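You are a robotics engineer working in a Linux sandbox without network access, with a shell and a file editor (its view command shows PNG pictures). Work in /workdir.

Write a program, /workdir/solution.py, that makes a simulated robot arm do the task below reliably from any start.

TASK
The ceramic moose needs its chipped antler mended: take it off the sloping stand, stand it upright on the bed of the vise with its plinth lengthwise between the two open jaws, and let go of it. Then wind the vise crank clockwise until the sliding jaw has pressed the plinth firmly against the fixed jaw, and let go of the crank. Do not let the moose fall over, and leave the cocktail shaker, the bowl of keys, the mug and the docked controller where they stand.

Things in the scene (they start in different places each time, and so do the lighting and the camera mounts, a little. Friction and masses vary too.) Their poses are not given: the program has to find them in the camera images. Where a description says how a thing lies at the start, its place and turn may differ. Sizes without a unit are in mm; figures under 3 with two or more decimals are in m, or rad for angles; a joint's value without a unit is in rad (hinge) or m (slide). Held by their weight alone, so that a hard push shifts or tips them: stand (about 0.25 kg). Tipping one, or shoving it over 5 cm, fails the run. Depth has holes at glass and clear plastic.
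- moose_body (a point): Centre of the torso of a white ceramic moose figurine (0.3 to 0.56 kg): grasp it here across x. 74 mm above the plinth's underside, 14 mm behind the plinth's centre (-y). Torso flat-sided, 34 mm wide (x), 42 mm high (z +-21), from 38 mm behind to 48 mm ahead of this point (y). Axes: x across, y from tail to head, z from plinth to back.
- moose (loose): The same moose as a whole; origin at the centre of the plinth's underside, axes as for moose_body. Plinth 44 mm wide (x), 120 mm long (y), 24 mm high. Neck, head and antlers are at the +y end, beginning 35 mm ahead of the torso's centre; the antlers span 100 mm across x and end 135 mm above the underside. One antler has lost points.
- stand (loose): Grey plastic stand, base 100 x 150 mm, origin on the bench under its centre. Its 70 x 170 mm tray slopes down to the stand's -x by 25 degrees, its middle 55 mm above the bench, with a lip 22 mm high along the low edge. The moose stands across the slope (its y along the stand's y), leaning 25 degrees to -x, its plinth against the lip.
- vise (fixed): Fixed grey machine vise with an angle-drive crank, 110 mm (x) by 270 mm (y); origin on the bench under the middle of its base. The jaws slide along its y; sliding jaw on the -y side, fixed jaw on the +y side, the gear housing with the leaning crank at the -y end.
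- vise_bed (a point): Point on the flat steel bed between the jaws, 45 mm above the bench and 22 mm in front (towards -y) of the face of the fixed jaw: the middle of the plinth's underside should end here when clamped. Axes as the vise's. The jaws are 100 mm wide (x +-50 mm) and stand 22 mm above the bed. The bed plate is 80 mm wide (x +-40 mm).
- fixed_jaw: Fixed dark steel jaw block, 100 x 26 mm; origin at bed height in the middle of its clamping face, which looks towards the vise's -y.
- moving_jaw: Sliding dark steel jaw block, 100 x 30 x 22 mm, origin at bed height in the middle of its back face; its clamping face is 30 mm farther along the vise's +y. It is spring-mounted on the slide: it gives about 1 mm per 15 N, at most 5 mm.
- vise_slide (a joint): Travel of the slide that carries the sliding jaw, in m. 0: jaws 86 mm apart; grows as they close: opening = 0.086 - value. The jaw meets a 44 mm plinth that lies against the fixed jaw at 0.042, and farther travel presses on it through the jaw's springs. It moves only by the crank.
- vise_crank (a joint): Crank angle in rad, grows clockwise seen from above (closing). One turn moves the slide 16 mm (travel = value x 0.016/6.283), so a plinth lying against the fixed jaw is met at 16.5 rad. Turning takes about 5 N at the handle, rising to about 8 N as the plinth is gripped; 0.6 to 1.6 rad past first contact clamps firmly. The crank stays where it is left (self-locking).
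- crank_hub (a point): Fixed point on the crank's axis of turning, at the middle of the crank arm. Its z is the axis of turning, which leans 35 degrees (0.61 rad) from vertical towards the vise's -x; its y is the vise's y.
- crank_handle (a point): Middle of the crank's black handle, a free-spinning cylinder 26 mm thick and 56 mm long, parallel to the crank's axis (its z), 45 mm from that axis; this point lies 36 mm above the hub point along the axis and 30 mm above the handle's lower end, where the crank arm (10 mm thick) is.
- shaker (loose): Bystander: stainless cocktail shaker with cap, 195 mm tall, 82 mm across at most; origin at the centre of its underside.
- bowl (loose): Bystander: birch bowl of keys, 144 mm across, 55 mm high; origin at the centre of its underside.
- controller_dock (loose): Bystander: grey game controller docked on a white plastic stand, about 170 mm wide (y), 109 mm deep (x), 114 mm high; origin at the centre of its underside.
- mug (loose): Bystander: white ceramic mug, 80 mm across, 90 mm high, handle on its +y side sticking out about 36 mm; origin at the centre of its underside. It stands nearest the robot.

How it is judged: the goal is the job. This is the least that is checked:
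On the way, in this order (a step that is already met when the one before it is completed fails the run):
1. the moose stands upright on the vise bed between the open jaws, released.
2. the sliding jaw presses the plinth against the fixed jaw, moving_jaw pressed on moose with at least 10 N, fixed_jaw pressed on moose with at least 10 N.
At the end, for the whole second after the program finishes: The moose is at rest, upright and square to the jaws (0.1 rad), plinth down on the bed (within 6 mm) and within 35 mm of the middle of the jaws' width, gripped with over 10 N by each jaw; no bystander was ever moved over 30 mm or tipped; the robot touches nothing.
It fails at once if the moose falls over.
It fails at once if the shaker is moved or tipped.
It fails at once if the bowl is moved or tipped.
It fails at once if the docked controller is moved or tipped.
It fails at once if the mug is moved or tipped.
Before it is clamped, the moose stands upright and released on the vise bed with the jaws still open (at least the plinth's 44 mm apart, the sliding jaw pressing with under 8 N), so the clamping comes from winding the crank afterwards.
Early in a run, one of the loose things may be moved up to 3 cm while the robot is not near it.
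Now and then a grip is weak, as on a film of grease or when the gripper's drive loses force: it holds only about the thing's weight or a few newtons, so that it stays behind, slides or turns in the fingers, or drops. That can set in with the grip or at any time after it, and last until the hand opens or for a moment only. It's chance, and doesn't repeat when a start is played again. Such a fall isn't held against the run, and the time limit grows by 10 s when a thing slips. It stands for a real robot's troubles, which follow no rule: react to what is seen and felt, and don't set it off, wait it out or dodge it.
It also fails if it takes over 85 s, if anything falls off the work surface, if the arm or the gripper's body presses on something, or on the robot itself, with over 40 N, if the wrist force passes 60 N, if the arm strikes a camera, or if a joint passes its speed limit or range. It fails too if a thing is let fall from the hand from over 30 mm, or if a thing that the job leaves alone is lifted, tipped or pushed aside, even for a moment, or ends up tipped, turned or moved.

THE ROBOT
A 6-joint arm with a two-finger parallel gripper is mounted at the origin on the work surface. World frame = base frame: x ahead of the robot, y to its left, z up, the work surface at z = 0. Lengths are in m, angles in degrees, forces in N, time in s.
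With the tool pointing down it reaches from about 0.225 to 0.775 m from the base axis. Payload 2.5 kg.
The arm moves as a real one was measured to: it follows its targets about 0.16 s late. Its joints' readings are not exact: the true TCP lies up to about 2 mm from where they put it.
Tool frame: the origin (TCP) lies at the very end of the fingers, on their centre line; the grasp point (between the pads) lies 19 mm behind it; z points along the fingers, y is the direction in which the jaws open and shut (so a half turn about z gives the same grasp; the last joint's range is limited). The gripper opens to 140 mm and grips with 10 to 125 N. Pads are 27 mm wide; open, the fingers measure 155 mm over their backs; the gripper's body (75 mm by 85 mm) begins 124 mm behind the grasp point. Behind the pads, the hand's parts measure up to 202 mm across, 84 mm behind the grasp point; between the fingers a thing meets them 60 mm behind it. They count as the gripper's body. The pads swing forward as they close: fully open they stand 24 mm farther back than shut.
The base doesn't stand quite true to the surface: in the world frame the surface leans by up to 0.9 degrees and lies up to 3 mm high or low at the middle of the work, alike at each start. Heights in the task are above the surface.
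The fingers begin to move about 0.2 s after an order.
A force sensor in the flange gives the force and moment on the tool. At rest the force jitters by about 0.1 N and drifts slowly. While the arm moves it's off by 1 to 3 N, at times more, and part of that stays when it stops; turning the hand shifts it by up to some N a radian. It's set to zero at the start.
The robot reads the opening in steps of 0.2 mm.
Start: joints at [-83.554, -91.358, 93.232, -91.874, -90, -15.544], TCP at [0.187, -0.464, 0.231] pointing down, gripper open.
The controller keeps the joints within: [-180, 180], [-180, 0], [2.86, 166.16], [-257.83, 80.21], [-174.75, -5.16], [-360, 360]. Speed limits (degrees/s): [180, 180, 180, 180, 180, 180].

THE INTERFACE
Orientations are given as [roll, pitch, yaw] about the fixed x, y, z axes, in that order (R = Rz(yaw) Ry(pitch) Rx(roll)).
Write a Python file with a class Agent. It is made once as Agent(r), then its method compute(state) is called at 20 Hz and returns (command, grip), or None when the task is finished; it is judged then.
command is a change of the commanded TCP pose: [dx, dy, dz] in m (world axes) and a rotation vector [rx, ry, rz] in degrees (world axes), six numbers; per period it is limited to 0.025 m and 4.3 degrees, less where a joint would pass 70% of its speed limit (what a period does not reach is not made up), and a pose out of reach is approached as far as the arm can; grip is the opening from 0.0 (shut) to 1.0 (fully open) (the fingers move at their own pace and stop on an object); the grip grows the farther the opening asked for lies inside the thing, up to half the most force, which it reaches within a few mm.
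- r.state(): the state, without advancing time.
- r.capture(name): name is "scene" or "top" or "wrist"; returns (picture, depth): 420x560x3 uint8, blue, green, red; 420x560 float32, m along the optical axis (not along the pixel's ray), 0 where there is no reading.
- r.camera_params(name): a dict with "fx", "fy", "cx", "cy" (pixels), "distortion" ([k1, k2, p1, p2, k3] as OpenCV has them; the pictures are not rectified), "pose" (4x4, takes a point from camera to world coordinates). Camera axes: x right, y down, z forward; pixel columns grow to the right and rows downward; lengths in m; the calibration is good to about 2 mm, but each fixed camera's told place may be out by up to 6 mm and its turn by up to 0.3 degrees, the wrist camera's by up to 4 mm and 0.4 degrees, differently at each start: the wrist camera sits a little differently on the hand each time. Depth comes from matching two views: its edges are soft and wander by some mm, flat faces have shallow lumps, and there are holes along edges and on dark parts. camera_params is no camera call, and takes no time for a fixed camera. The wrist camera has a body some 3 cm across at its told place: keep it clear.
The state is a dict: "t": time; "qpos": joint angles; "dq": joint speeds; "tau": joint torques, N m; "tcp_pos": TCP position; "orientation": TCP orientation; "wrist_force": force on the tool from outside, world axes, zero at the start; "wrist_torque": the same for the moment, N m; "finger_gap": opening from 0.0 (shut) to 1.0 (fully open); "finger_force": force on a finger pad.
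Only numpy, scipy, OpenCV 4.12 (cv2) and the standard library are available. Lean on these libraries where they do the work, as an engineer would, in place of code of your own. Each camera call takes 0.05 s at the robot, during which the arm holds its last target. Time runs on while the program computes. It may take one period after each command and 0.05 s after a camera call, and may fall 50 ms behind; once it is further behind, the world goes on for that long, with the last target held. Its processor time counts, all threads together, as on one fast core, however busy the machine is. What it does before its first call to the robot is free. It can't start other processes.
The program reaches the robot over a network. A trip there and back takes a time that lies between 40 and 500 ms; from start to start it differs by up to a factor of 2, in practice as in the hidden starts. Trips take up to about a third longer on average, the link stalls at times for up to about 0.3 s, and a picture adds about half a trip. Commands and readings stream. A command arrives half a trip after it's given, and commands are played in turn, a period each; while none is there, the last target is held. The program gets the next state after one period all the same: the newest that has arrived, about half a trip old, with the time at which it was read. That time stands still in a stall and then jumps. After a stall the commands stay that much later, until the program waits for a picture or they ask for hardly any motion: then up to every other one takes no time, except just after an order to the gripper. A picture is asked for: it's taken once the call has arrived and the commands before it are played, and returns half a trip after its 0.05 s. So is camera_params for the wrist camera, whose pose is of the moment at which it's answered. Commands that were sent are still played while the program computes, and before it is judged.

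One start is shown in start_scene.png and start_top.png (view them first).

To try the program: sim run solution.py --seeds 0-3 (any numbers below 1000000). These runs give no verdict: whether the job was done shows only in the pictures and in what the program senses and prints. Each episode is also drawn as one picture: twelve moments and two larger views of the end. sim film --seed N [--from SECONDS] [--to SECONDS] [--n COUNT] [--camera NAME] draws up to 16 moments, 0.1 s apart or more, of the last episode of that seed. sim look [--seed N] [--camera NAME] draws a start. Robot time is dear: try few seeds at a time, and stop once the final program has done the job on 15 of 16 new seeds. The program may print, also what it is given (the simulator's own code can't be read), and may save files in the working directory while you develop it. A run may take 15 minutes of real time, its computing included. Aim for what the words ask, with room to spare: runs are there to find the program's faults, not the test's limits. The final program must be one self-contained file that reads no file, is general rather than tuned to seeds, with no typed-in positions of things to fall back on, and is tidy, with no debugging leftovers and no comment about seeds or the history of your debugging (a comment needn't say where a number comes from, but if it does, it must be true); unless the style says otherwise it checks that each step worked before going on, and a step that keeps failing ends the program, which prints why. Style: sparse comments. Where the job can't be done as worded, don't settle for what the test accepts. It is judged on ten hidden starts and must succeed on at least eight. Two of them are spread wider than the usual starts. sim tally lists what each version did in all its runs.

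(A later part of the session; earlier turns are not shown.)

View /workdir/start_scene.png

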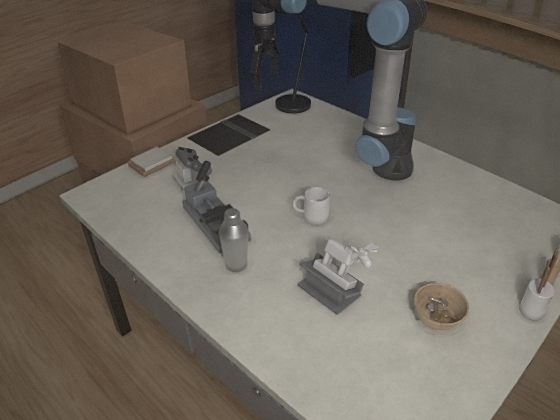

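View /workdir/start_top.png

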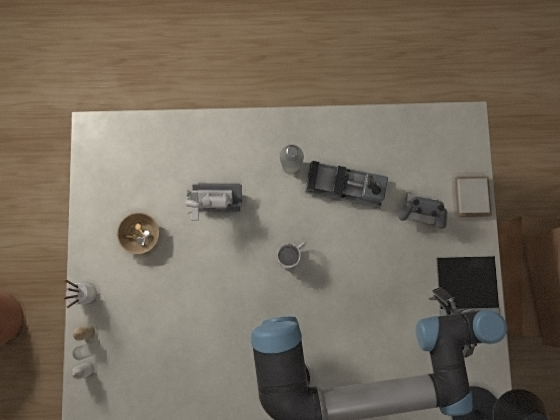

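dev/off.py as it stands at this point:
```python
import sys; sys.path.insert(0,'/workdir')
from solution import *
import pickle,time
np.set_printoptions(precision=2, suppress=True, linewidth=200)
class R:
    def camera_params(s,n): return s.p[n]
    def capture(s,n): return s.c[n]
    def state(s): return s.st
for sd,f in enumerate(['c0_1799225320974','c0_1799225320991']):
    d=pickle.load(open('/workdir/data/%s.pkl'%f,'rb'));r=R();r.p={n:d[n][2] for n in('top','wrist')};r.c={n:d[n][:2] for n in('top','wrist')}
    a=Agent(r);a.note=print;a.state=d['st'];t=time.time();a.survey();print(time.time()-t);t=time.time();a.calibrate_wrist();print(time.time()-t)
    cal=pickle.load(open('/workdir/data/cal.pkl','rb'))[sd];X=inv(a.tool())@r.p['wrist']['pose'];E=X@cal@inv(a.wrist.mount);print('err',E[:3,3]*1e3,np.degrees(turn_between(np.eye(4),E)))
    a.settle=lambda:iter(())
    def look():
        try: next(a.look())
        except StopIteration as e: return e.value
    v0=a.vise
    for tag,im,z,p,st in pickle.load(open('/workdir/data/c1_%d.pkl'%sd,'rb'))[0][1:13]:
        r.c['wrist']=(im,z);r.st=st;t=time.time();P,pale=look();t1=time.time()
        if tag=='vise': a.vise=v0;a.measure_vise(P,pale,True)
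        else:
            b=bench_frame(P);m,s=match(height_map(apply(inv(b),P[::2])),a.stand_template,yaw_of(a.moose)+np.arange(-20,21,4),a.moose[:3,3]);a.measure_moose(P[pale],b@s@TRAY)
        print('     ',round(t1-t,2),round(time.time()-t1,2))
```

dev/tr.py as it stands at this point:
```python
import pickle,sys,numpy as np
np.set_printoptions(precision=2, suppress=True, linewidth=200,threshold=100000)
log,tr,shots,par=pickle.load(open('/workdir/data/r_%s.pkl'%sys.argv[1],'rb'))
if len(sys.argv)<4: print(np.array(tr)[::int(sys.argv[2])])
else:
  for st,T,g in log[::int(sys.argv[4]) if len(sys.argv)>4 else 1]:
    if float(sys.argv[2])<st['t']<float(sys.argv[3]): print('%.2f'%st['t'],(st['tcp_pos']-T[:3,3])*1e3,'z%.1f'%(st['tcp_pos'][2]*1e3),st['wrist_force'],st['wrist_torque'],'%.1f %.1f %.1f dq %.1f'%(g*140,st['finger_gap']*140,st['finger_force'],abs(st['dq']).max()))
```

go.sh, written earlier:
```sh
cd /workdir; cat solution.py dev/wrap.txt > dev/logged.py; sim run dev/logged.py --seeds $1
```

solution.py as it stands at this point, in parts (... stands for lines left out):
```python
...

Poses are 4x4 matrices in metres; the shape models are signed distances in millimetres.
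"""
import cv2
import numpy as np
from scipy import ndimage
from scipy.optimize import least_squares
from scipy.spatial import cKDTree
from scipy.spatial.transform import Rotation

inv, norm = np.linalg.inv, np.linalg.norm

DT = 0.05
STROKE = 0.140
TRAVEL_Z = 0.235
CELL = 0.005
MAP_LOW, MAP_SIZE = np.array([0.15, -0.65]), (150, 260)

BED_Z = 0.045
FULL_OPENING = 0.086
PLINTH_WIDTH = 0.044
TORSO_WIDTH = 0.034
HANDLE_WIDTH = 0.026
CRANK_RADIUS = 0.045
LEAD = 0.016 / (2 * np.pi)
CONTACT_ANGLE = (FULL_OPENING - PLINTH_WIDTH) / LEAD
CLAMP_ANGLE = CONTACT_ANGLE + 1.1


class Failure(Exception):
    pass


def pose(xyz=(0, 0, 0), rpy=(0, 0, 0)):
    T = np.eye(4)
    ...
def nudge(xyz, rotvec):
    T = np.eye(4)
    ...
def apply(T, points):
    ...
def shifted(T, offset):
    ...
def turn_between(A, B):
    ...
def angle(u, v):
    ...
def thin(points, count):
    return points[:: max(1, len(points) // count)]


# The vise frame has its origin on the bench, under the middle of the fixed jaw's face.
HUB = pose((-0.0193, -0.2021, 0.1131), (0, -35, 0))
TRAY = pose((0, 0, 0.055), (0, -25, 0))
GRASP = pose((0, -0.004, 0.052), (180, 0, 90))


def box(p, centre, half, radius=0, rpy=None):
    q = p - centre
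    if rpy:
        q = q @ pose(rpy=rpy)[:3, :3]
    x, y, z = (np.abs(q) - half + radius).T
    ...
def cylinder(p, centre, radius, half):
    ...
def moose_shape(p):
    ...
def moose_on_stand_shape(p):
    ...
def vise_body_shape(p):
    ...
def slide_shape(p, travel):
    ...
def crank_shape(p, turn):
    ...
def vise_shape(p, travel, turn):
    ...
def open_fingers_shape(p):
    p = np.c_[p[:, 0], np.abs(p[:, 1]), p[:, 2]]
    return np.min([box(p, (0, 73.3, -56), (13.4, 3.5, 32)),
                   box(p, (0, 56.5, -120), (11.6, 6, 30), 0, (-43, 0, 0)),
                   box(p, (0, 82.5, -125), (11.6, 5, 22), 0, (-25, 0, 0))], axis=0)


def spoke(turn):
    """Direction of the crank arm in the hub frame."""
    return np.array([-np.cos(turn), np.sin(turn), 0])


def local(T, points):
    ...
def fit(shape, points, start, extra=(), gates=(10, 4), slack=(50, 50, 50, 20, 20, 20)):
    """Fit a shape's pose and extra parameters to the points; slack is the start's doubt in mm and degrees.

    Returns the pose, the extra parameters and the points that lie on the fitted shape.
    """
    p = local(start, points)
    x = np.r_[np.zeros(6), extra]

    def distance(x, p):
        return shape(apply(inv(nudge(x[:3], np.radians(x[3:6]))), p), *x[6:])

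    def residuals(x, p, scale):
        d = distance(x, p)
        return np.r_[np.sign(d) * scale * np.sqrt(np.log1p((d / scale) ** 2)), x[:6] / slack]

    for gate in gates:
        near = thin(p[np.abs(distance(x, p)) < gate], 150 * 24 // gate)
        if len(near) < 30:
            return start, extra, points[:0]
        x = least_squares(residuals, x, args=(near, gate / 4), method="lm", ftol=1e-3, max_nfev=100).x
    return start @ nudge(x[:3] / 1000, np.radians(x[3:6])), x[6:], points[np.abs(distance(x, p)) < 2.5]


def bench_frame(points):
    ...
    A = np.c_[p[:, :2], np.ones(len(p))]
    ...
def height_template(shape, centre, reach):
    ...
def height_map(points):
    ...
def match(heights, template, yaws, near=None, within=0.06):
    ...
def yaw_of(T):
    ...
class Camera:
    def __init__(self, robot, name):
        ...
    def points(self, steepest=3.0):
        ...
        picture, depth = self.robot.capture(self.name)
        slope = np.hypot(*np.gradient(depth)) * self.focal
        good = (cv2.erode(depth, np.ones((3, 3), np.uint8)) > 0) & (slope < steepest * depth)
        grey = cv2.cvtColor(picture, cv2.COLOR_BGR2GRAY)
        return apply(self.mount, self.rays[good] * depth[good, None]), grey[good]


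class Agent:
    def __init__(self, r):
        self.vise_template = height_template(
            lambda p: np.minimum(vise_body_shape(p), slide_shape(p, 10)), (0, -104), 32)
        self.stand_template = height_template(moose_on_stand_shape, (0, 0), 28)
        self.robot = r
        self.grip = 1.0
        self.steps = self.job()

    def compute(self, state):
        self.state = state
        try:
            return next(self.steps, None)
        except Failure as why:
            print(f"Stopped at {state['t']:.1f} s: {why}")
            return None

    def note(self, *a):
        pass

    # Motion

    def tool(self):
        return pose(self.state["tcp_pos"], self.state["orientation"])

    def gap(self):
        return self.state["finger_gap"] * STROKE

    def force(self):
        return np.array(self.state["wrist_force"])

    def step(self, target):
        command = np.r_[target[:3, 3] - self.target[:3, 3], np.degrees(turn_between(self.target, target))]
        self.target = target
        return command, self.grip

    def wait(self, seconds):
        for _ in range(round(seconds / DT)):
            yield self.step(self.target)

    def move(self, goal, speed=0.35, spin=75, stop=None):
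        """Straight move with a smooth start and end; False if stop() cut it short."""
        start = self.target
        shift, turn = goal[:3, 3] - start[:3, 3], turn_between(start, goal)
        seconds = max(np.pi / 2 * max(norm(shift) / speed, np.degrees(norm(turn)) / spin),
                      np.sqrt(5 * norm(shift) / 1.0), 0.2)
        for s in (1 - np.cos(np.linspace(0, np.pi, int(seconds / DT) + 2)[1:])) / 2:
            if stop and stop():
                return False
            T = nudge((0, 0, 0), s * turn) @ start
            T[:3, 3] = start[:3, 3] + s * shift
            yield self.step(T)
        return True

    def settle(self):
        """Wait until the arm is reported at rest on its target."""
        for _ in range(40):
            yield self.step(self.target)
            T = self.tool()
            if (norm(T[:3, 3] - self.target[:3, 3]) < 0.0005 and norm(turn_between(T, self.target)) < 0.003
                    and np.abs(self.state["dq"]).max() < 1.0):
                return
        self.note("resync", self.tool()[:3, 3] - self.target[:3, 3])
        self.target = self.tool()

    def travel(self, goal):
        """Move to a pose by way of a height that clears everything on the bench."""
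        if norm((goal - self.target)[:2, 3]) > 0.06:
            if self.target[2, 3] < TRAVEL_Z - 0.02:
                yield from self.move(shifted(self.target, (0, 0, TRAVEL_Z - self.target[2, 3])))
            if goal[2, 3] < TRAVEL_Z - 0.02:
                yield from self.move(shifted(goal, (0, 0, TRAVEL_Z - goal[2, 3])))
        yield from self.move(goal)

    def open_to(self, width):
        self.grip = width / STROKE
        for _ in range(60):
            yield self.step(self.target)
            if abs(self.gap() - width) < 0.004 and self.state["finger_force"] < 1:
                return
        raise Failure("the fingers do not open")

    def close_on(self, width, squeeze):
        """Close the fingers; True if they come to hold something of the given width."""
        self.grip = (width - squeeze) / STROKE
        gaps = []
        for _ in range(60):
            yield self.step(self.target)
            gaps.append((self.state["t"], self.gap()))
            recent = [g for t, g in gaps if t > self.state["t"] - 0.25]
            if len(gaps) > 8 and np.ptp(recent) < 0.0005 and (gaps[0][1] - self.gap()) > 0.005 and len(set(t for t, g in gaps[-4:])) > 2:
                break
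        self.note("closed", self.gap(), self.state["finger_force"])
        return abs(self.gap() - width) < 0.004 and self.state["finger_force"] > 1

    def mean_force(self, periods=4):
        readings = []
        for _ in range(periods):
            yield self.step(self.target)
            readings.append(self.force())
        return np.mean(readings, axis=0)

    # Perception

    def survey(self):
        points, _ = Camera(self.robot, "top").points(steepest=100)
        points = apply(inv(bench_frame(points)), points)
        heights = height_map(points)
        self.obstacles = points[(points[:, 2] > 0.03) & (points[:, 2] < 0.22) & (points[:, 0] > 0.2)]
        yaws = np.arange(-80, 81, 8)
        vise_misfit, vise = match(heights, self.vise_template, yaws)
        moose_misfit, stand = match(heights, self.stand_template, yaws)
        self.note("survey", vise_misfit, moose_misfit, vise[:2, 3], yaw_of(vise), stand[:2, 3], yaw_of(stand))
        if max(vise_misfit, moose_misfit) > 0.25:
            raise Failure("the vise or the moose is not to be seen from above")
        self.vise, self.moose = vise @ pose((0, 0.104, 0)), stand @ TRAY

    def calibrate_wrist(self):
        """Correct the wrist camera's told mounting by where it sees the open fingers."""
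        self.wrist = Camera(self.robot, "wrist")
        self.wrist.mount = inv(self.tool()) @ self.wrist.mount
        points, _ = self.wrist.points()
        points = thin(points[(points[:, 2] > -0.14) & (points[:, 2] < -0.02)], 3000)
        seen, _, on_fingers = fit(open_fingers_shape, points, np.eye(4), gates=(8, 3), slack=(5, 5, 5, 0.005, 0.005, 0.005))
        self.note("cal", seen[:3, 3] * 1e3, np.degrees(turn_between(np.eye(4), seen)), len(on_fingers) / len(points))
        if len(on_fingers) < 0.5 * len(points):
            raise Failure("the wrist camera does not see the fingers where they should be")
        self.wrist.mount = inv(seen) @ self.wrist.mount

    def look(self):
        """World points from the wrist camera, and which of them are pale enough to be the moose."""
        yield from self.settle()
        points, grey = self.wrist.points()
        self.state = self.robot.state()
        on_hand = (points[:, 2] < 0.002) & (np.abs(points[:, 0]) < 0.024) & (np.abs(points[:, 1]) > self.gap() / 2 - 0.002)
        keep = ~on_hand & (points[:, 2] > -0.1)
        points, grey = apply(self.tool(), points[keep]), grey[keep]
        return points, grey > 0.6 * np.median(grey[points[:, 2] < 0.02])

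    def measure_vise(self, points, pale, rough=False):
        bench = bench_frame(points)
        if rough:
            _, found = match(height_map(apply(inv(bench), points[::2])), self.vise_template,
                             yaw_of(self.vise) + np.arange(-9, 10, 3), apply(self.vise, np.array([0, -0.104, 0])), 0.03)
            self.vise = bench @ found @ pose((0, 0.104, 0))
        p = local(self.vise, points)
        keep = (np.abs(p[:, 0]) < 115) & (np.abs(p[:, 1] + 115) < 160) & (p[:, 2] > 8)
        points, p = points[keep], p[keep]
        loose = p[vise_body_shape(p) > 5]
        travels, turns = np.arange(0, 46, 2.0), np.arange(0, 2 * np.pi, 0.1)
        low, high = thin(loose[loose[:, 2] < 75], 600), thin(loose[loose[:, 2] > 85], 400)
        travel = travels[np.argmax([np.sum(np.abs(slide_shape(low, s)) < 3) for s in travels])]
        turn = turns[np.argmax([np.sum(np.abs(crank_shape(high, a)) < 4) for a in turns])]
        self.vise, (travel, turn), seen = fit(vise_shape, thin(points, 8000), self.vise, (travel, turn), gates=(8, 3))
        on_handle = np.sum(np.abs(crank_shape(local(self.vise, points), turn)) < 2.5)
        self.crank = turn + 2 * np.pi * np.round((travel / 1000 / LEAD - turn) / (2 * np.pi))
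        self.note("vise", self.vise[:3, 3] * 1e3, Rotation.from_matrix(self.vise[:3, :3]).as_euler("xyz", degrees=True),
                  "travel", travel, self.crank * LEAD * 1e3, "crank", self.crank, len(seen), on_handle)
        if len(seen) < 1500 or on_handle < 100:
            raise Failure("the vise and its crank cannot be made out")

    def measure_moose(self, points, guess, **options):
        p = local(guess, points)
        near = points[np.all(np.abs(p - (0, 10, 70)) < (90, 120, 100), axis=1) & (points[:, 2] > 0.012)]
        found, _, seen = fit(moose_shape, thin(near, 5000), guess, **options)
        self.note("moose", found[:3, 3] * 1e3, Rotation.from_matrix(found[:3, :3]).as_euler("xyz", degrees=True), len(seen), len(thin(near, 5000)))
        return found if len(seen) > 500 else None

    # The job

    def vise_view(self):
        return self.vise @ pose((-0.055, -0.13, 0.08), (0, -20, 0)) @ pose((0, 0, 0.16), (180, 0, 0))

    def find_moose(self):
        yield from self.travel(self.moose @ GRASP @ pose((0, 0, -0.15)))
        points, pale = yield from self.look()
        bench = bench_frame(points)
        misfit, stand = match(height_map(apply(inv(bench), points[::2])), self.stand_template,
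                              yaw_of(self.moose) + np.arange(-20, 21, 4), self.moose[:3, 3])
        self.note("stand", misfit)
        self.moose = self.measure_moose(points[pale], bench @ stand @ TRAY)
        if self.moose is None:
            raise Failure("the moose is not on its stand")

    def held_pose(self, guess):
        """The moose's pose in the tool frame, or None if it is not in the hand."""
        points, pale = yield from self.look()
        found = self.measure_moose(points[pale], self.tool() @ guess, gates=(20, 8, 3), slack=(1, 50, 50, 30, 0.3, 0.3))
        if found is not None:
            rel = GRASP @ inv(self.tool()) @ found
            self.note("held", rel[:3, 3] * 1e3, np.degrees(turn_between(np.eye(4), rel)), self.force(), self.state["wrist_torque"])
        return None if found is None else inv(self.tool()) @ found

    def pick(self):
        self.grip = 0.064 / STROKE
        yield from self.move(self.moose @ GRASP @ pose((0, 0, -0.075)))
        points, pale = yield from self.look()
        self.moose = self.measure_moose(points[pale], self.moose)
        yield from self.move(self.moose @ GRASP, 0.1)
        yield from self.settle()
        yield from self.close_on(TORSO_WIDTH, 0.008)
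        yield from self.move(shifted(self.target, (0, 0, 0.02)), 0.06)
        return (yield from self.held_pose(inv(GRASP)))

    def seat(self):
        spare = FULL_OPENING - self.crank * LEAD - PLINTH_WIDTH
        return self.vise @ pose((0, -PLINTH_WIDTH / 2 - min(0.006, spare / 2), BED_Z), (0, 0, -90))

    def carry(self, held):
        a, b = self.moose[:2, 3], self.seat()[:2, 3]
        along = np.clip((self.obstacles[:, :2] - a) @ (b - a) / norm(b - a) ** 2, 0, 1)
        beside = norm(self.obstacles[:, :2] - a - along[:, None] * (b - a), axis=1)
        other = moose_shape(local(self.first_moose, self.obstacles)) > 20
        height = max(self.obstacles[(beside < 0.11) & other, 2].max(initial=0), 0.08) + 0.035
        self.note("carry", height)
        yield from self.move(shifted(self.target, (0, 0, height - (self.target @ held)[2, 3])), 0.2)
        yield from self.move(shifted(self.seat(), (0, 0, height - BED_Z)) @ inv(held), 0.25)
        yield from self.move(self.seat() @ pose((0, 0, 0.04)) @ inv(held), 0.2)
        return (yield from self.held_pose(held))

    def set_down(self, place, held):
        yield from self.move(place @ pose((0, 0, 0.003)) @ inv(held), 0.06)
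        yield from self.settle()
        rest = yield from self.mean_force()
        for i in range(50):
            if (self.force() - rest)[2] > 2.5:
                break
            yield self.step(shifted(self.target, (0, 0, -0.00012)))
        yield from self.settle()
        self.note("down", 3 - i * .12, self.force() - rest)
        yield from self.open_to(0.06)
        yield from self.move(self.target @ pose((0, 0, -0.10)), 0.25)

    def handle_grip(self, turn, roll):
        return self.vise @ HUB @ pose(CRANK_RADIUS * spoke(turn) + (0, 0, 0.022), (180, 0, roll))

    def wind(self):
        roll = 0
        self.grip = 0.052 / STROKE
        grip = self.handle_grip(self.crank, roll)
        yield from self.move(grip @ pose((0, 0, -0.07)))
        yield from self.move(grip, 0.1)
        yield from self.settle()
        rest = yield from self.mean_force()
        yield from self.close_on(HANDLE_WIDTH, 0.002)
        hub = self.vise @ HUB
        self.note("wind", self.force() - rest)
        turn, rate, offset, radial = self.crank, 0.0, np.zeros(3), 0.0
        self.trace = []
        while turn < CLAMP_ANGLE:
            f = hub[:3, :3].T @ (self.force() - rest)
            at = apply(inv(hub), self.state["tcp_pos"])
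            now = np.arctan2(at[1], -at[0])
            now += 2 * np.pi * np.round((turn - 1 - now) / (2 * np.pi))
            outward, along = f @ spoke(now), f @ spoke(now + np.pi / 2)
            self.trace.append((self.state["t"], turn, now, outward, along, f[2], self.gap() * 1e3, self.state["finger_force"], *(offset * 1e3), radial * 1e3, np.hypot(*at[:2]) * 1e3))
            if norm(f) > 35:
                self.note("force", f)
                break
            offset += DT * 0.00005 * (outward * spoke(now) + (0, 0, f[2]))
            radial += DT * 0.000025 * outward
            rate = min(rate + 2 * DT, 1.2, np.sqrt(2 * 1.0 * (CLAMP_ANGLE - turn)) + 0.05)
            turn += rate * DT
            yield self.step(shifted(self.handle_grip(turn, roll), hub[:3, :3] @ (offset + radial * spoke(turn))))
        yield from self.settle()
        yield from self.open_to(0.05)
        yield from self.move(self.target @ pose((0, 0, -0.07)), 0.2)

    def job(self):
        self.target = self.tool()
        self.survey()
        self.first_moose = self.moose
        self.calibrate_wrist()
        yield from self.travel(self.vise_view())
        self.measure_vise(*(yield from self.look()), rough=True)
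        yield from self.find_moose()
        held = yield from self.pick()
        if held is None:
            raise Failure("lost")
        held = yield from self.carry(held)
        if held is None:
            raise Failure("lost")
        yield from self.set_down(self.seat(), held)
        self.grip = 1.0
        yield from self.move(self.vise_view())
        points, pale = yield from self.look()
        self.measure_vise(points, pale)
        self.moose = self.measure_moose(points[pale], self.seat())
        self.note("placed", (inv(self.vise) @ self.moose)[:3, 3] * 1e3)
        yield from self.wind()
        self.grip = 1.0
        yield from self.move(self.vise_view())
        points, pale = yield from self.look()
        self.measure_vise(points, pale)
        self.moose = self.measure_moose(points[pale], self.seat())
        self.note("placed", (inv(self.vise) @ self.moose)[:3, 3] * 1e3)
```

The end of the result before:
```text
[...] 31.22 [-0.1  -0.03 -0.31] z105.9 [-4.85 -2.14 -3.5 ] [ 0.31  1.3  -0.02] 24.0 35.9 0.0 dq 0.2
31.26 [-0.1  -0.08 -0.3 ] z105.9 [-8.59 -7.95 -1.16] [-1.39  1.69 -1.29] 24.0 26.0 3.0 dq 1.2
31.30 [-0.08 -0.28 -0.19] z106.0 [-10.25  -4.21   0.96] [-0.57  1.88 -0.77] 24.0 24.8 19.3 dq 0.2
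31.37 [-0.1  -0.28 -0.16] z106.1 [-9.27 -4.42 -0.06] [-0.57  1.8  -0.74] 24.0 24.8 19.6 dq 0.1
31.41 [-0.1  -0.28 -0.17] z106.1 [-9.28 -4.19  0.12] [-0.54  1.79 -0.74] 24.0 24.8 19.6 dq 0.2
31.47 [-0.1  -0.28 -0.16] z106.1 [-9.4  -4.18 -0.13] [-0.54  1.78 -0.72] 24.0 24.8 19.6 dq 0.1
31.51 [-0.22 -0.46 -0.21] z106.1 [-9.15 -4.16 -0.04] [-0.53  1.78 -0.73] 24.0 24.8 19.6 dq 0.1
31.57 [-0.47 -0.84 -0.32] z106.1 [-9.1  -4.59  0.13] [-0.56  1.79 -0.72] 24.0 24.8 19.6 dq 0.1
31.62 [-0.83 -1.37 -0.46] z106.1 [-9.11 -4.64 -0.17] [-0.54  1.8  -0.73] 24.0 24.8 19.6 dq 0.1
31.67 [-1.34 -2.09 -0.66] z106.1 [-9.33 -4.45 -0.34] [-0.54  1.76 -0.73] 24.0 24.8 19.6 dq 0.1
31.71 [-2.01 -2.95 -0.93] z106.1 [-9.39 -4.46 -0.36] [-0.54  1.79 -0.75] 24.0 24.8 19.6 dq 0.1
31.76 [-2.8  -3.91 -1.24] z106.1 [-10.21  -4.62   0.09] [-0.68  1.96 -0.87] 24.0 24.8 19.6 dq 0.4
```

```bash
cd /workdir; python3 - <<'E'
s=open('solution.py').read()
a=s.index('    def residuals(x, p, scale):'); b=s.index('    return start @ nudge(x[:3] / 1000')
s=s[:a]+'''    def cauchy_but_for_slack(z):
        rho = np.array([np.log1p(z), 1 / (1 + z), -1 / (1 + z) ** 2])
        rho[:, -6:] = z[-6:], np.ones(6), np.zeros(6)
        return rho

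    for gate in gates:
        near = thin(p[np.abs(distance(x, p)) < gate], 3600 // gate)
        if len(near) < 30:
            return start, extra, points[:0]
        x = least_squares(lambda x: np.r_[distance(x, near), x[:6] / slack], x, loss=cauchy_but_for_slack,
                          f_scale=gate / 3, x_scale=1.0, ftol=3e-4, max_nfev=20).x
'''+s[b:]
open('solution.py','w').write(s)
E
OMP_NUM_THREADS=1 python3 dev/off.py ; python3 dev/tr.py 0.2509 45.5 49 3
```

```text
survey 0.14517488 0.111198045 [0.57 0.28] -15.999999999999996 [ 0.6  -0.09] 15.999999999999996
0.17754793167114258
cal [-2.31  1.56 -1.01] [ 0. -0. -0.] 0.9409077933200114
0.04097270965576172
err [0.48 0.54 2.14] [-0.36  0.06  0.9 ]
vise [607.78 376.54   2.1 ] [  0.26  -0.98 -18.96] travel 1.9783557753611805 0.769156954338539 crank 0.3020472296509318 13161 863
      0.01 0.07
vise [605.56 376.37   1.41] [ -0.14  -1.13 -18.72] travel 0.5993917147459848 0.7260736135138515 crank 0.28512844127256376 13648 799
      0.01 0.08
vise [603.65 378.43   0.59] [  0.05  -0.67 -18.62] travel 3.4806006468750272 0.7875879699343569 crank 0.3092850725501843 12694 660
      0.01 0.07
vise [602.66 380.03   2.83] [  0.62  -0.53 -18.2 ] travel 0.9465348437989273 0.8523719363517483 crank 0.33472567667109493 13567 897
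      0.01 0.07
vise [602.06 377.04   0.31] [ -0.13  -0.41 -18.73] travel 0.31228176494099336 0.7767312462266486 crank 0.3050216471199105 13202 827
      0.01 0.08
vise [601.42 378.41   2.81] [  0.35  -0.34 -18.36] travel 0.25440018267900266 0.7996418378275818 crank 0.3140186154027715 13522 718
      0.01 0.07
moose [588.88 -89.95  55.04] [  0.03 -25.48  12.88] 6159 6466
      0.01 0.06
moose [592.41 -88.86  56.33] [  0.41 -28.24  13.42] 5054 5944
      0.01 0.05
moose [591.1  -88.21  55.3 ] [ -0.21 -26.51  12.92] 4664 5794
      0.01 0.05
moose [589.75 -86.89  55.19] [  0.75 -25.69  12.38] 6042 6475
      0.01 0.06
moose [592.46 -88.24  54.92] [  0.28 -26.13  12.6 ] 6031 6624
      0.01 0.05
moose [592.66 -88.81  55.92] [ -0.18 -26.49  12.6 ] 4431 5661
      0.01 0.06
survey 0.1697639 0.121257655 [ 0.53 -0.31] 15.999999999999996 [0.55 0.14] -8.0
0.17175650596618652
cal [-2.01 -2.73 -0.35] [ 0. -0. -0.] 0.9348739495798319
0.04102587699890137
err [ 0.52  0.06 -0.28] [-0.1   0.11  0.91]
vise [ 508.15 -222.56   -0.04] [-0.23 -0.82 19.02] travel 19.367544693550467 18.869016859909355 crank 7.409845593444147 13396 1124
      0.01 0.08
vise [ 509.77 -223.53   -0.26] [-0.75 -0.9  18.57] travel 18.47331220045588 25.640490159500576 crank 10.068996939941048 13840 165
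      0.01 0.09
vise [ 509.19 -224.32   -0.68] [-0.68 -0.72 18.46] travel 18.279520406608498 18.869591160976793 crank 7.410071120945948 12211 759
      0.01 0.08
vise [ 506.34 -223.88   -0.17] [-0.27 -0.66 19.11] travel 20.334482006589592 18.884357433725498 crank 7.415869822694478 13864 1072
      0.01 0.08
vise [ 509.81 -225.75   -0.9 ] [-0.8  -0.76 18.64] travel 20.01689465530774 18.88369399349674 crank 7.4156092903258815 12582 832
      0.01 0.07
vise [ 507.76 -224.66   -0.13] [-0.27 -0.57 18.88] travel 17.97825337008953 18.85368015945684 crank 7.403822885260156 13664 989
      0.01 0.08
moose [550.87 122.96  52.3 ] [  0.4  -25.62  -4.07] 6088 6311
      0.01 0.05
moose [551.4  122.79  52.04] [ -0.03 -25.78  -3.59] 4700 4815
      0.01 0.05
moose [551.05 123.78  51.64] [ -0.4  -25.62  -3.48] 4222 4479
      0.01 0.05
moose [550.98 124.4   52.63] [  0.62 -25.74  -4.06] 6620 7313
      0.01 0.06
moose [551.95 124.53  52.44] [  0.62 -25.85  -4.12] 6391 6897
      0.01 0.05
moose [552.49 123.98  52.45] [  0.09 -26.04  -3.59] 4312 5587
      0.01 0.05
45.52 [18.98 10.11 10.67] z152.7 [-1.48  1.08 -4.01] [1.16 0.35 0.78] 24.0 24.8 19.7 dq 8.5
45.56 [24.1   9.26 14.36] z152.0 [-1.76  0.4  -3.52] [1.14 0.32 0.75] 24.0 24.8 19.7 dq 8.6
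45.81 [19.56  2.24 12.93] z146.4 [-0.88  0.1  -2.63] [0.86 0.03 0.66] 24.0 24.8 19.7 dq 8.6
45.96 [17.65 -1.24 12.5 ] z142.4 [ 0.19 -0.63 -2.92] [ 0.6  -0.18  0.52] 24.0 24.8 19.7 dq 8.3
46.12 [14.47 -3.69 10.9 ] z137.9 [-0.39 -2.13 -1.  ] [ 0.35 -0.36  0.37] 24.0 24.8 19.7 dq 7.1
46.27 [11.42 -4.81  9.09] z133.9 [ 0.2  -2.79 -1.1 ] [ 0.06 -0.44  0.21] 24.0 24.8 19.7 dq 5.5
46.41 [ 8.72 -4.9   7.27] z130.6 [-0.28 -3.01 -1.2 ] [-0.19 -0.46  0.03] 24.0 24.8 19.7 dq 4.1
46.56 [ 5.72 -3.8   5.  ] z127.8 [-0.14 -4.23 -0.04] [-0.36 -0.48 -0.12] 24.0 24.8 19.8 dq 3.1
46.71 [ 3.06 -2.23  2.81] z125.6 [-1.13 -4.15  0.78] [-0.54 -0.45 -0.21] 24.0 24.8 19.8 dq 2.4
46.86 [ 1.36 -1.01  1.35] z124.1 [-0.68 -4.68  0.71] [-0.66 -0.42 -0.31] 24.0 24.8 19.9 dq 1.4
47.02 [ 0.69 -0.49  0.78] z123.5 [-1.37 -4.75  0.46] [-0.69 -0.39 -0.32] 24.0 24.8 19.9 dq 0.3
47.17 [ 0.58 -0.41  0.68] z123.5 [-1.31 -4.77  0.62] [-0.66 -0.41 -0.29] 24.0 24.8 19.9 dq 0.2
47.32 [ 0.57 -0.4   0.67] z123.4 [-1.39 -4.65  0.51] [-0.67 -0.4  -0.3 ] 24.0 24.8 19.9 dq 0.1
47.45 [ 0.57 -0.4   0.67] z123.4 [-0.98 -4.8   0.52] [-0.67 -0.4  -0.32] 24.0 24.8 19.9 dq 0.1
47.62 [ 0.57 -0.4   0.67] z123.4 [-1.07 -4.98  0.59] [-0.67 -0.41 -0.29] 24.0 24.8 19.9 dq 0.1
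47.76 [ 0.57 -0.4   0.68] z123.4 [-0.95 -4.71  0.66] [-0.67 -0.4  -0.31] 24.0 24.8 19.9 dq 0.2
47.92 [ 0.57 -0.4   0.67] z123.4 [-1.25 -4.95  0.31] [-0.68 -0.41 -0.31] 24.0 24.8 19.9 dq 0.2
48.06 [ 0.57 -0.39  0.67] z123.4 [-1.04 -5.02  0.79] [-0.68 -0.41 -0.31] 24.0 24.8 19.9 dq 0.1
48.21 [ 0.57 -0.4   0.67] z123.4 [-1.13 -5.07  0.63] [-0.67 -0.39 -0.3 ] 24.0 24.8 19.9 dq 0.1
48.36 [ 0.57 -0.4   0.67] z123.4 [-1.13 -4.84  0.89] [-0.68 -0.39 -0.31] 24.0 24.8 19.9 dq 0.1
48.51 [ 0.57 -0.4   0.67] z123.4 [-1.34 -5.    0.52] [-0.67 -0.4  -0.31] 24.0 24.8 19.9 dq 0.1
48.67 [0.   0.   0.01] z123.4 [-1.29 -4.44  0.8 ] [-0.67 -0.42 -0.31] 50.0 24.8 19.9 dq 0.1
48.80 [0. 0. 0.] z123.4 [-1.14 -4.77  0.74] [-0.65 -0.41 -0.31] 50.0 24.8 19.9 dq 0.1
48.96 [-0.43  0.25 -0.61] z122.8 [-4.95 -2.13 -4.01] [ 0.34  1.37 -0.04] 50.0 34.6 0.0 dq 0.9
```

```bash
cd /workdir; python3 - <<'E'
s=open('solution.py').read()
a=s.index('class Agent:')
s=s[:a]+'''class Agent:
    def __init__(self, r):
        self.vise_template = height_template(
            lambda p: np.minimum(vise_body_shape(p), slide_shape(p, 10)), VISE_MIDDLE * 1000, 32)
        self.stand_template = height_template(moose_on_stand_shape, (0, 0), 28)
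        self.robot = r
        self.grip = 1.0
        self.steps = self.job()

    def compute(self, state):
        self.state = state
        try:
            return next(self.steps, None)
        except Failure as why:
            print(f"Stopped at {state['t']:.1f} s: {why}")
            return None

    def note(self, *a):
        pass

    # Motion

    def tool(self):
        return pose(self.state["tcp_pos"], self.state["orientation"])

    def gap(self):
        return self.state["finger_gap"] * STROKE

    def force(self):
        return np.array(self.state["wrist_force"])

    def step(self, target):
        command = np.r_[target[:3, 3] - self.target[:3, 3], np.degrees(turn_between(self.target, target))]
        self.target = target
        return command, self.grip

    def move(self, goal, speed=0.35, stop=None):
        """Straight move with a smooth start and end; False if stop() cut it short."""
        start = self.target
        shift, turn = goal[:3, 3] - start[:3, 3], turn_between(start, goal)
        wrists = [apply(T, WRIST_CENTRE) * (1, 1, 0) for T in (start, goal)]
        swing = np.cross(*wrists)[2]
        swing = np.arctan2(swing, wrists[0] @ wrists[1])
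        joint_turn = np.degrees(max(abs(swing), norm(turn - (0, 0, swing))))
        seconds = max(np.pi / 2 * max(norm(shift) / speed, np.degrees(norm(turn)) / 78, joint_turn / 100),
                      np.sqrt(5 * norm(shift)), 0.2)
        for s in (1 - np.cos(np.linspace(0, np.pi, int(seconds / DT) + 2)[1:])) / 2:
            if stop and stop():
                return False
            T = nudge((0, 0, 0), s * turn) @ start
            T[:3, 3] = start[:3, 3] + s * shift
            yield self.step(T)
        return True

    def guarded(self, goal, speed):
        """Move that backs off and gives False if the hand meets something."""
        start, rest = self.target, self.force()
        if (yield from self.move(goal, speed, stop=lambda: norm(self.force() - rest) > 12)):
            return True
        self.note("guard", self.force() - rest)
        yield from self.move(start, 0.2)
        return False

    def settle(self):
        """Wait until the arm is reported at rest; if it fell short of its target, send it the rest of the way."""
        for _ in range(2):
            for _ in range(40):
                yield self.step(self.target)
                T = self.tool()
                off = norm(T[:3, 3] - self.target[:3, 3]) + 0.2 * norm(turn_between(T, self.target))
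                if off < 0.003 and np.abs(self.state["dq"]).max() < 0.6:
                    return
            self.note("resync", off)
            goal, self.target = self.target, T
            yield from self.move(goal, 0.1)
        raise Failure("the arm does not reach its target")

    def travel(self, goal):
        """Move to a pose by way of a height that clears everything on the bench."""
        if self.target[2, 3] < TRAVEL_Z - 0.02:
            yield from self.move(shifted(self.target, (0, 0, TRAVEL_Z - self.target[2, 3])))
        if goal[2, 3] < TRAVEL_Z - 0.02:
            yield from self.move(shifted(goal, (0, 0, TRAVEL_Z - goal[2, 3])))
        yield from self.move(goal)

    def open_to(self, width):
        self.grip = width / STROKE
        for _ in range(60):
            yield self.step(self.target)
            if abs(self.gap() - width) < 0.003:
                return
        raise Failure("the fingers do not open")

    def close_on(self, width, squeeze):
        """Close the fingers; True if they come to hold something of the given width."""
        self.grip = (width - squeeze) / STROKE
        gripping = 0
        for _ in range(40):
            yield self.step(self.target)
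            gripping += abs(self.gap() - width) < 0.003 and self.state["finger_force"] > 0.5
            if gripping > 3:
                break
        self.note("closed", self.gap(), self.state["finger_force"])
        return gripping > 3

    def let_go(self, width, back):
        yield from self.open_to(width)
        yield from self.move(self.target @ pose((0, 0, -back)), 0.25)

    def resting_force(self):
        yield from self.settle()
        readings = []
        for _ in range(3):
            yield self.step(self.target)
            readings.append(self.force())
        return np.mean(readings, axis=0)

    # Perception

    def survey(self):
        """Rough poses of the vise and the moose, and everything that stands on the bench."""
        clouds = [Camera(self.robot, name).points(steepest)[0] for name, steepest in (("top", 100), ("scene", 4))]
        clouds = [apply(inv(bench_frame(points)), points) for points in clouds]
        heights, yaws = height_map(clouds[0]), np.arange(-80, 81, 8)
        vise_misfit, vise = match(heights, self.vise_template, yaws)
        stand_misfit, stand = match(heights, self.stand_template, yaws)
        self.note("survey", vise_misfit, stand_misfit, vise[:2, 3], yaw_of(vise), stand[:2, 3], yaw_of(stand))
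        if max(vise_misfit, stand_misfit) > 0.4:
            raise Failure("the vise or the moose is not to be seen from above")
        self.vise, self.moose = vise @ pose(-VISE_MIDDLE), stand @ TRAY
        points = np.vstack(clouds)
        points = points[(points[:, 2] > 0.03) & (points[:, 2] < 0.21) & (points[:, 0] > 0.2)]
        self.obstacles = points[moose_shape(local(self.moose, points)) > 25]

    def calibrate_wrist(self):
        """Correct the wrist camera's told place by where it sees the open fingers."""
        self.wrist = Camera(self.robot, "wrist")
        self.wrist.mount = inv(self.tool()) @ self.wrist.mount
        points, _ = self.wrist.points()
        points = thin(points[(points[:, 2] > -0.14) & (points[:, 2] < -0.02)], 3000)
        seen, _, on_fingers = fit(open_fingers_shape, points, np.eye(4), gates=(8, 3),
                                  slack=(5, 5, 5, 0.005, 0.005, 0.005))
        self.note("cal", seen[:3, 3] * 1e3, len(on_fingers) / len(points))
        if len(on_fingers) < 0.5 * len(points):
            raise Failure("the wrist camera does not see the fingers where they should be")
        self.wrist.mount = inv(seen) @ self.wrist.mount

    def look(self):
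        """World points from the wrist camera: all but the hand's, and those pale enough to be the moose."""
        yield from self.settle()
        points, grey = self.wrist.points()
        self.state = self.robot.state()
        x, y, z = points.T
        hand = (z < -0.1) | ((z < 0.002) & (np.abs(x) < 0.024) & (np.abs(y) > self.gap() / 2 - 0.002))
        points, grey = apply(self.tool(), points[~hand]), grey[~hand]
        low = np.abs(points[:, 2]) < 0.02
        return points, points[(grey > 0.6 * np.median(grey[low])) & (points[:, 2] > 0.012)]

    def find_vise(self, points):
        bench = bench_frame(points)
        _, found = match(height_map(apply(inv(bench), points[::2])), self.vise_template,
                         yaw_of(self.vise) + np.arange(-9, 10, 3), apply(self.vise, VISE_MIDDLE), 0.03)
        self.vise, _, _ = fit(vise_body_shape, thin(points[points[:, 2] > 0.02], 8000),
                              bench @ found @ pose(-VISE_MIDDLE), gates=(8,))

    def measure_vise(self, points):
        """Refine the vise's pose and read its crank: the handle gives the angle, the slide the whole turns."""
        p = local(self.vise, points)
        keep = (np.abs(p[:, 0]) < 115) & (np.abs(p[:, 1] + 115) < 160) & (p[:, 2] > 8)
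        points, p = points[keep], p[keep]
        above_hub = local(self.vise @ HUB, points)
        handle = above_hub[(np.abs(above_hub[:, 2] - 42) < 28) & (np.abs(norm(above_hub[:, :2], axis=1) - 45) < 18)]
        if len(handle) < 60:
            raise Failure("the crank's handle is not in view")
        x, y, _ = np.median(handle, axis=0)
        slide = thin(p[(np.abs(p[:, 2] - 60) < 10) & (vise_body_shape(p) > 5)], 800)
        travels = np.arange(0, 48, 2.0)
        travel = travels[np.argmax([np.sum(np.abs(slide_shape(slide, s)) < 2.5) for s in travels])]
        self.vise, (travel, turn), seen = fit(vise_shape, thin(points, 8000), self.vise,
                                              (travel, np.arctan2(y, -x)), gates=(6, 3))
        self.crank = unwrapped(turn, travel / 1000 / LEAD)
        self.note("vise", self.vise[:3, 3] * 1e3, Rotation.from_matrix(self.vise[:3, :3]).as_euler("xyz", degrees=True),
                  "travel", travel, self.crank * LEAD * 1e3, "crank", self.crank, len(seen), len(handle))
        if len(seen) < 1500:
            raise Failure("the vise cannot be made out")

    def measure_moose(self, pale, guess, **options):
        """The moose's pose near a guess, or None if it is not there."""
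        near = thin(pale[moose_shape(local(guess, pale)) < 35], 4000)
        found, _, seen = fit(moose_shape, near, guess, **options)
        self.note("moose", found[:3, 3] * 1e3, Rotation.from_matrix(found[:3, :3]).as_euler("xyz", degrees=True), len(seen), len(near))
        return found if len(seen) > max(500, 0.5 * len(near)) else None

    def find_moose_on_stand(self):
        yield from self.travel(self.moose @ GRASP @ pose((0, 0, -0.15)))
        points, pale = yield from self.look()
        bench = bench_frame(points)
        _, stand = match(height_map(apply(inv(bench), points[::2])), self.stand_template,
                         yaw_of(self.moose) + np.arange(-20, 21, 4), self.moose[:3, 3])
        return self.measure_moose(pale, bench @ stand @ TRAY, slack=(50, 50, 50, 0.05, 0.05, 20))

    def held_pose(self, guess):
        """The moose's pose in the tool frame, or None if it is not between the fingers."""
        _, pale = yield from self.look()
        if self.gap() < TORSO_WIDTH - 0.005:
            return None
        found = self.measure_moose(pale, self.tool() @ guess, gates=(30, 10, 3), slack=(1, 50, 50, 30, 0.3, 0.3))
        if found is not None:
            rel = GRASP @ inv(self.tool()) @ found
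            self.note("held", rel[:3, 3] * 1e3, np.degrees(turn_between(np.eye(4), rel)), self.force(), self.state["finger_force"])
        return None if found is None else inv(self.tool()) @ found

    def inspect_vise(self, rough=False):
        """Look the vise over; returns the pale points of that view."""
        yield from self.travel(self.vise @ VISE_VIEW)
        yield from self.open_to(STROKE)
        points, pale = yield from self.look()
        if rough:
            self.find_vise(points)
        self.measure_vise(points)
        self.around_vise = points[points[:, 2] > 0.05][::3]
        return pale

    # Moving the moose

    def seat(self):
        """Where the moose is to stand: on the bed, a little short of the fixed jaw, its head away from the arm."""
        spare = FULL_OPENING - self.crank * LEAD - PLINTH_WIDTH
        return self.vise @ pose((0, -PLINTH_WIDTH / 2 - min(0.006, spare / 2), BED_Z), (0, 0, -90))

    def seated(self):
        if self.moose is None:
            return False
        T = inv(self.vise) @ self.moose
        self.note("placed", T[:3, 3] * 1e3, angle(T[:3, 2], UP), np.degrees(np.arcsin(T[1, 1])))
        return (abs(T[0, 3]) < 0.02 and -FULL_OPENING < T[1, 3] < 0 and abs(T[2, 3] - BED_Z) < 0.005
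                and angle(T[:3, 2], UP) < 5 and abs(T[1, 1]) < 0.2)

    def pick(self):
        """Grasp the moose and lift it a little; returns its pose in the hand, or None with the hand free again."""
        self.grip = TORSO_OPENING / STROKE
        yield from self.move(self.moose @ GRASP @ pose((0, 0, -0.075)))
        _, pale = yield from self.look()
        start = self.measure_moose(pale, self.moose, gates=(20, 8, 3), slack=(50, 50, 50, 0.2, 0.2, 20))
        if start is None:
            return None
        self.moose = start
        yield from self.move(start @ GRASP @ pose((0, 0, -0.06)))
        if not (yield from self.guarded(start @ GRASP, 0.1)):
            return None
        yield from self.settle()
        if (yield from self.close_on(TORSO_WIDTH, 0.008)):
            yield from self.move(start @ pose((0.002, 0, 0.016)) @ GRASP, 0.06)
            held = yield from self.held_pose(inv(GRASP))
            if held is not None and not slipped(inv(GRASP), held):
                return held
            print("The moose slipped as it was lifted; gripping it anew.")
            if held is not None:
                yield from self.lower_onto(start, held)
        yield from self.let_go(TORSO_OPENING, 0.1)
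        return None

    def carry_height(self):
        a, b = self.moose[:2, 3], self.seat()[:2, 3]
        points = np.vstack([self.obstacles, apply(self.vise @ HUB, CRANK_RADIUS * spoke(self.crank) + (0, 0, 0.07))])
        along = np.clip((points[:, :2] - a) @ (b - a) / norm(b - a) ** 2, 0, 1)
        beside = norm(points[:, :2] - a - along[:, None] * (b - a), axis=1)
        return points[beside < 0.11, 2].max(initial=0.08) + 0.035

    def carry(self, held):
        """Take the moose to just above its seat; returns its pose in the hand, or None if it was lost."""
        def lost():
            return self.gap() < TORSO_WIDTH - 0.005

        height = self.carry_height()
        self.note("carry", height)
        now = self.target @ held
        raised = pose((*(self.moose @ GRASP)[:2, 3], height), (0, 0, yaw_of(now)))
        for place, speed in ((raised, 0.2), (shifted(self.seat(), (0, 0, height - BED_Z)), 0.3)):
            if not (yield from self.move(place @ inv(held), speed, stop=lost)):
                return None
        for _ in range(3):
            before, held = held, (yield from self.held_pose(held))
            if held is None:
                return None
            low = inv(self.seat()) @ self.target @ held
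            if low[2, 3] < 0.04 and not slipped(before, held):
                break
            yield from self.guarded(self.seat() @ pose((0, 0, 0.03)) @ inv(held), 0.15)
        return held

    def lower_onto(self, place, held):
        """Lower the held moose until what is under it takes its weight."""
        yield from self.guarded(place @ pose((0, 0, 0.003)) @ inv(held), 0.05)
        rest = yield from self.resting_force()
        for i in range(45):
            if (self.force() - rest) @ place[:3, 2] > 2.5:
                break
            yield self.step(shifted(self.target, -0.0002 * place[:3, 2]))
        yield from self.settle()
        self.note("down", 3 - i * .2, self.force() - rest)

    def load_vise(self):
        self.moose = yield from self.find_moose_on_stand()
        for _ in range(4):
            if self.moose is None:
                raise Failure("the moose cannot be found")
            held = yield from self.pick()
            if held is None:
                self.grip = 1.0
                _, pale = yield from self.look()
                self.moose = self.measure_moose(pale, self.moose, gates=(20, 8, 3))
                continue
            held = yield from self.carry(held)
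            if held is None:
                yield from self.let_go(TORSO_OPENING, 0.1)
                yield from self.look()
                raise Failure("dropped")
            yield from self.lower_onto(self.seat(), held)
            yield from self.let_go(TORSO_OPENING, 0.13)
            self.moose = self.measure_moose((yield from self.inspect_vise()), self.seat(), gates=(20, 8, 3))
            if self.seated():
                return
        raise Failure("the moose could not be stood in the vise")

    # Winding the crank

    def handle_grip(self, turn, roll):
        return self.vise @ HUB @ pose(CRANK_RADIUS * spoke(turn) + (0, 0, 0.022), (180, 0, roll))

    def crank_roll(self):
        """The hand's turn about the handle that keeps it clear of the things around the vise."""
        points = np.vstack([self.obstacles, self.around_vise])
        points = points[norm(points - (self.vise @ HUB)[:3, 3], axis=1) < 0.3]
        points = thin(points[vise_shape(local(self.vise, points), self.crank * LEAD * 1000, self.crank) > 22], 2500)
        rolls, room = (0, 45, -45, 90, -90), []
        for roll in rolls:
            gaps = np.min([hand_shape(local(self.handle_grip(turn, roll), points))
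                           for turn in np.arange(0, 6.2, np.pi / 6)], axis=0)
            room.append(np.sort(np.r_[gaps, np.full(4, np.inf)])[3])
            if room[-1] > 30:
                break
        self.note("room", np.array(room))
        return rolls[np.argmax(room)]

    def turn_crank(self, roll, rest):
        """Lead the gripped handle round, yielding to the forces that do not turn it."""
        hub = self.vise @ HUB
        turn, rate, offset, extra_radius, loose = self.crank, 0.0, np.zeros(3), 0.0, 0
        while turn < CLAMP_ANGLE:
            force = hub[:3, :3].T @ (self.force() - rest)
            x, y, _ = apply(inv(hub), self.state["tcp_pos"])
            reached = unwrapped(np.arctan2(y, -x), turn - 1)
            outward = force @ spoke(reached)
            self.trace.append((self.state["t"], turn, reached, outward, force @ spoke(reached + np.pi / 2), force[2], self.gap() * 1e3, self.state["finger_force"], *(offset * 1e3), extra_radius * 1e3))
            loose = loose + 1 if self.state["finger_force"] < 5 else 0
            if loose > 1:
                print("The grip on the crank's handle gave way.")
                return
            if norm(force) > 28:
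                print("The crank resists; easing off.")
                yield from self.move(self.tool(), 0.1)
                return
            offset += DT * YIELD * (outward * spoke(reached) + (0, 0, force[2]))
            extra_radius += DT * YIELD / 2 * outward
            rate = min(rate + 2 * DT, CRANK_SPEED, np.sqrt(3 * (CLAMP_ANGLE - turn)) + 0.05)
            turn += rate * DT
            correction = hub[:3, :3] @ (offset + extra_radius * spoke(turn))
            yield self.step(shifted(self.handle_grip(turn, roll), correction))

    def wind(self):
        roll = self.crank_roll()
        self.grip = HANDLE_OPENING / STROKE
        grip = self.handle_grip(self.crank, roll)
        yield from self.move(grip @ pose((0, 0, -0.12)))
        yield from self.move(grip @ pose((0, 0, -0.05)))
        if not (yield from self.guarded(grip, 0.08)):
            return
        rest = yield from self.resting_force()
        if (yield from self.close_on(HANDLE_WIDTH, 0.002)):
            self.note("wind", self.force() - rest)
            yield from self.turn_crank(roll, rest)
            yield from self.settle()
            self.note("wound", self.force() - rest)
        yield from self.let_go(HANDLE_OPENING, 0.12)

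    def clamp(self):
        for _ in range(4):
            yield from self.wind()
            self.moose = self.measure_moose((yield from self.inspect_vise()), self.moose, gates=(20, 8, 3))
            if not self.seated():
                raise Failure("the moose no longer stands square on the bed")
            if self.crank > CONTACT_ANGLE + 0.7:
                return
        raise Failure("the vise could not be wound tight")

    def job(self):
        self.target = self.tool()
        self.survey()
        self.calibrate_wrist()
        yield from self.inspect_vise(rough=True)
        yield from self.load_vise()
        yield from self.clamp()
        print(f"The moose is clamped, the crank {self.crank - CONTACT_ANGLE:.2f} rad past first contact.")
'''
s=s.replace('''GRASP = pose((0, -0.004, 0.052), (180, 0, 90))
''','''VISE_MIDDLE = np.array([0, -0.104, 0])
VISE_VIEW = pose((-0.055, -0.13, 0.08), (0, -20, 0)) @ pose((0, 0, 0.16), (180, 0, 0))
GRASP = pose((0, -0.004, 0.052), (180, 0, 90))
''')
s=s.replace('''CLAMP_ANGLE = CONTACT_ANGLE + 1.1
''','''CLAMP_ANGLE = CONTACT_ANGLE + 1.2
TORSO_OPENING = 0.062
HANDLE_OPENING = 0.050
CRANK_SPEED = 1.35
YIELD = 5e-5  # m/s per N
''').replace('''TRAVEL_Z = 0.235
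''','''TRAVEL_Z = 0.235
UP = np.array([0, 0, 1.0])
WRIST_CENTRE = np.array([0, 0, -0.33])
''')
s=s.replace('''def spoke(turn):''','''def hand_shape(p):
    """Hull of the nearly closed hand and its camera."""
    return np.min([box(p, (0, 0, -35), (14, 34, 35)), box(p, (0, 0, -160), (22, 68, 90)),
                   box(p, (0, 0, -220), (42, 45, 80)), box(p, (71, 21, -223), (20, 20, 20))], axis=0)


def unwrapped(turn, near):
    return turn + 2 * np.pi * np.round((near - turn) / (2 * np.pi))


def slipped(before, after):
    """Whether two poses of the moose in the hand differ by more than they can be measured to."""
    moved = apply(after, GRASP[:3, 3]) - apply(before, GRASP[:3, 3])
    return norm(moved) > 0.004 or norm(turn_between(before, after)) > np.radians(3)


def spoke(turn):''')
s=s.replace("from scipy.spatial import cKDTree\n","")
open('solution.py','w').write(s)
E
cp solution.py /tmp/keep.py; sed -i 's/CONTACT_ANGLE + 1.2/CONTACT_ANGLE + 2.25/' solution.py; bash dev/go.sh 1; cp /tmp/keep.py solution.py
```

```text
seed 1: ran (40.26 s, 0.89 s of it while the program computed)
  peaks (forces smoothed over 0.04 s; joint_speed as a share of its limit): {'wrist_N': 18.51, 'joint_speed': 0.6}
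  printed:
      0.0 survey 0.1698 0.1213 [ 0.53 -0.31] 16.0 [0.55 0.14] -8.0
      0.0 cal [-2.   -2.74 -0.49] 0.9325
      3.5 vise [ 508.27 -223.5    -0.71] [-0.55 -0.78 18.77] travel 21.5257 18.8561 crank 7.4048 12617 476
      6.7 moose [550.93 122.53  51.8 ] [ -0.28 -25.58  -3.89] 3799 3873
      8.2 moose [551.33 122.83  51.79] [ -0.12 -25.69  -3.69] 6985 7208
     10.6 closed 0.0326 63.6263
     11.8 moose [545.68 123.21  66.26] [ -0.26 -25.46  -3.47] 3777 4018
     11.8 held [-0.26 -0.   -0.21] [-0.04  0.15  0.2 ] [-5.44  9.61 -4.74] 63.1946
     11.8 carry 0.1424
     15.1 moose [ 516.45 -249.78  141.49] [  0.77  -0.6  -71.36] 4609 4851
     15.1 held [-0.09  0.03 -0.3 ] [-0.02  0.07  0.07] [ 1.31  7.66 -3.08] 63.1383
     16.6 moose [ 515.86 -249.26   74.15] [  0.87  -0.48 -71.36] 4550 4791
     16.6 held [-0.3   0.1  -0.38] [ 0.09  0.1  -0.05] [ 1.39  7.69 -2.85] 63.1447
     19.1 down -0.8 [-1.43 -0.62  7.37]
     22.4 vise [ 508.73 -224.36   -0.68] [-0.5  -0.8  18.52] travel 21.2265 18.8758 crank 7.4125 9015 438
     22.4 moose [ 514.97 -249.87   44.49] [  0.98  -0.13 -70.82] 4719 4817
     22.4 placed [ -1.56 -26.55  44.97] 0.4237 0.6554
     22.4 room [46.16]
     25.7 closed 0.0248 20.5356
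     25.7 wind [-2.58  1.53  2.28]
     35.2 wound [ 11.7  -13.    -4.87]
     38.7 vise [ 508.89 -224.65   -0.79] [-0.57 -0.76 18.59] travel 46.9631 47.1231 crank 18.5052 5135 556
     38.7 moose [ 512.87 -243.74   44.47] [  0.97  -0.04 -70.58] 4905 5039
     38.7 placed [ -1.71 -19.81  45.09] 0.5789 0.838
    The moose is clamped, the crank 2.01 rad past first contact.
    tag 0.2322
seed 1 drawn, picture: /workdir/pics/film_6_1.png
1 run
```

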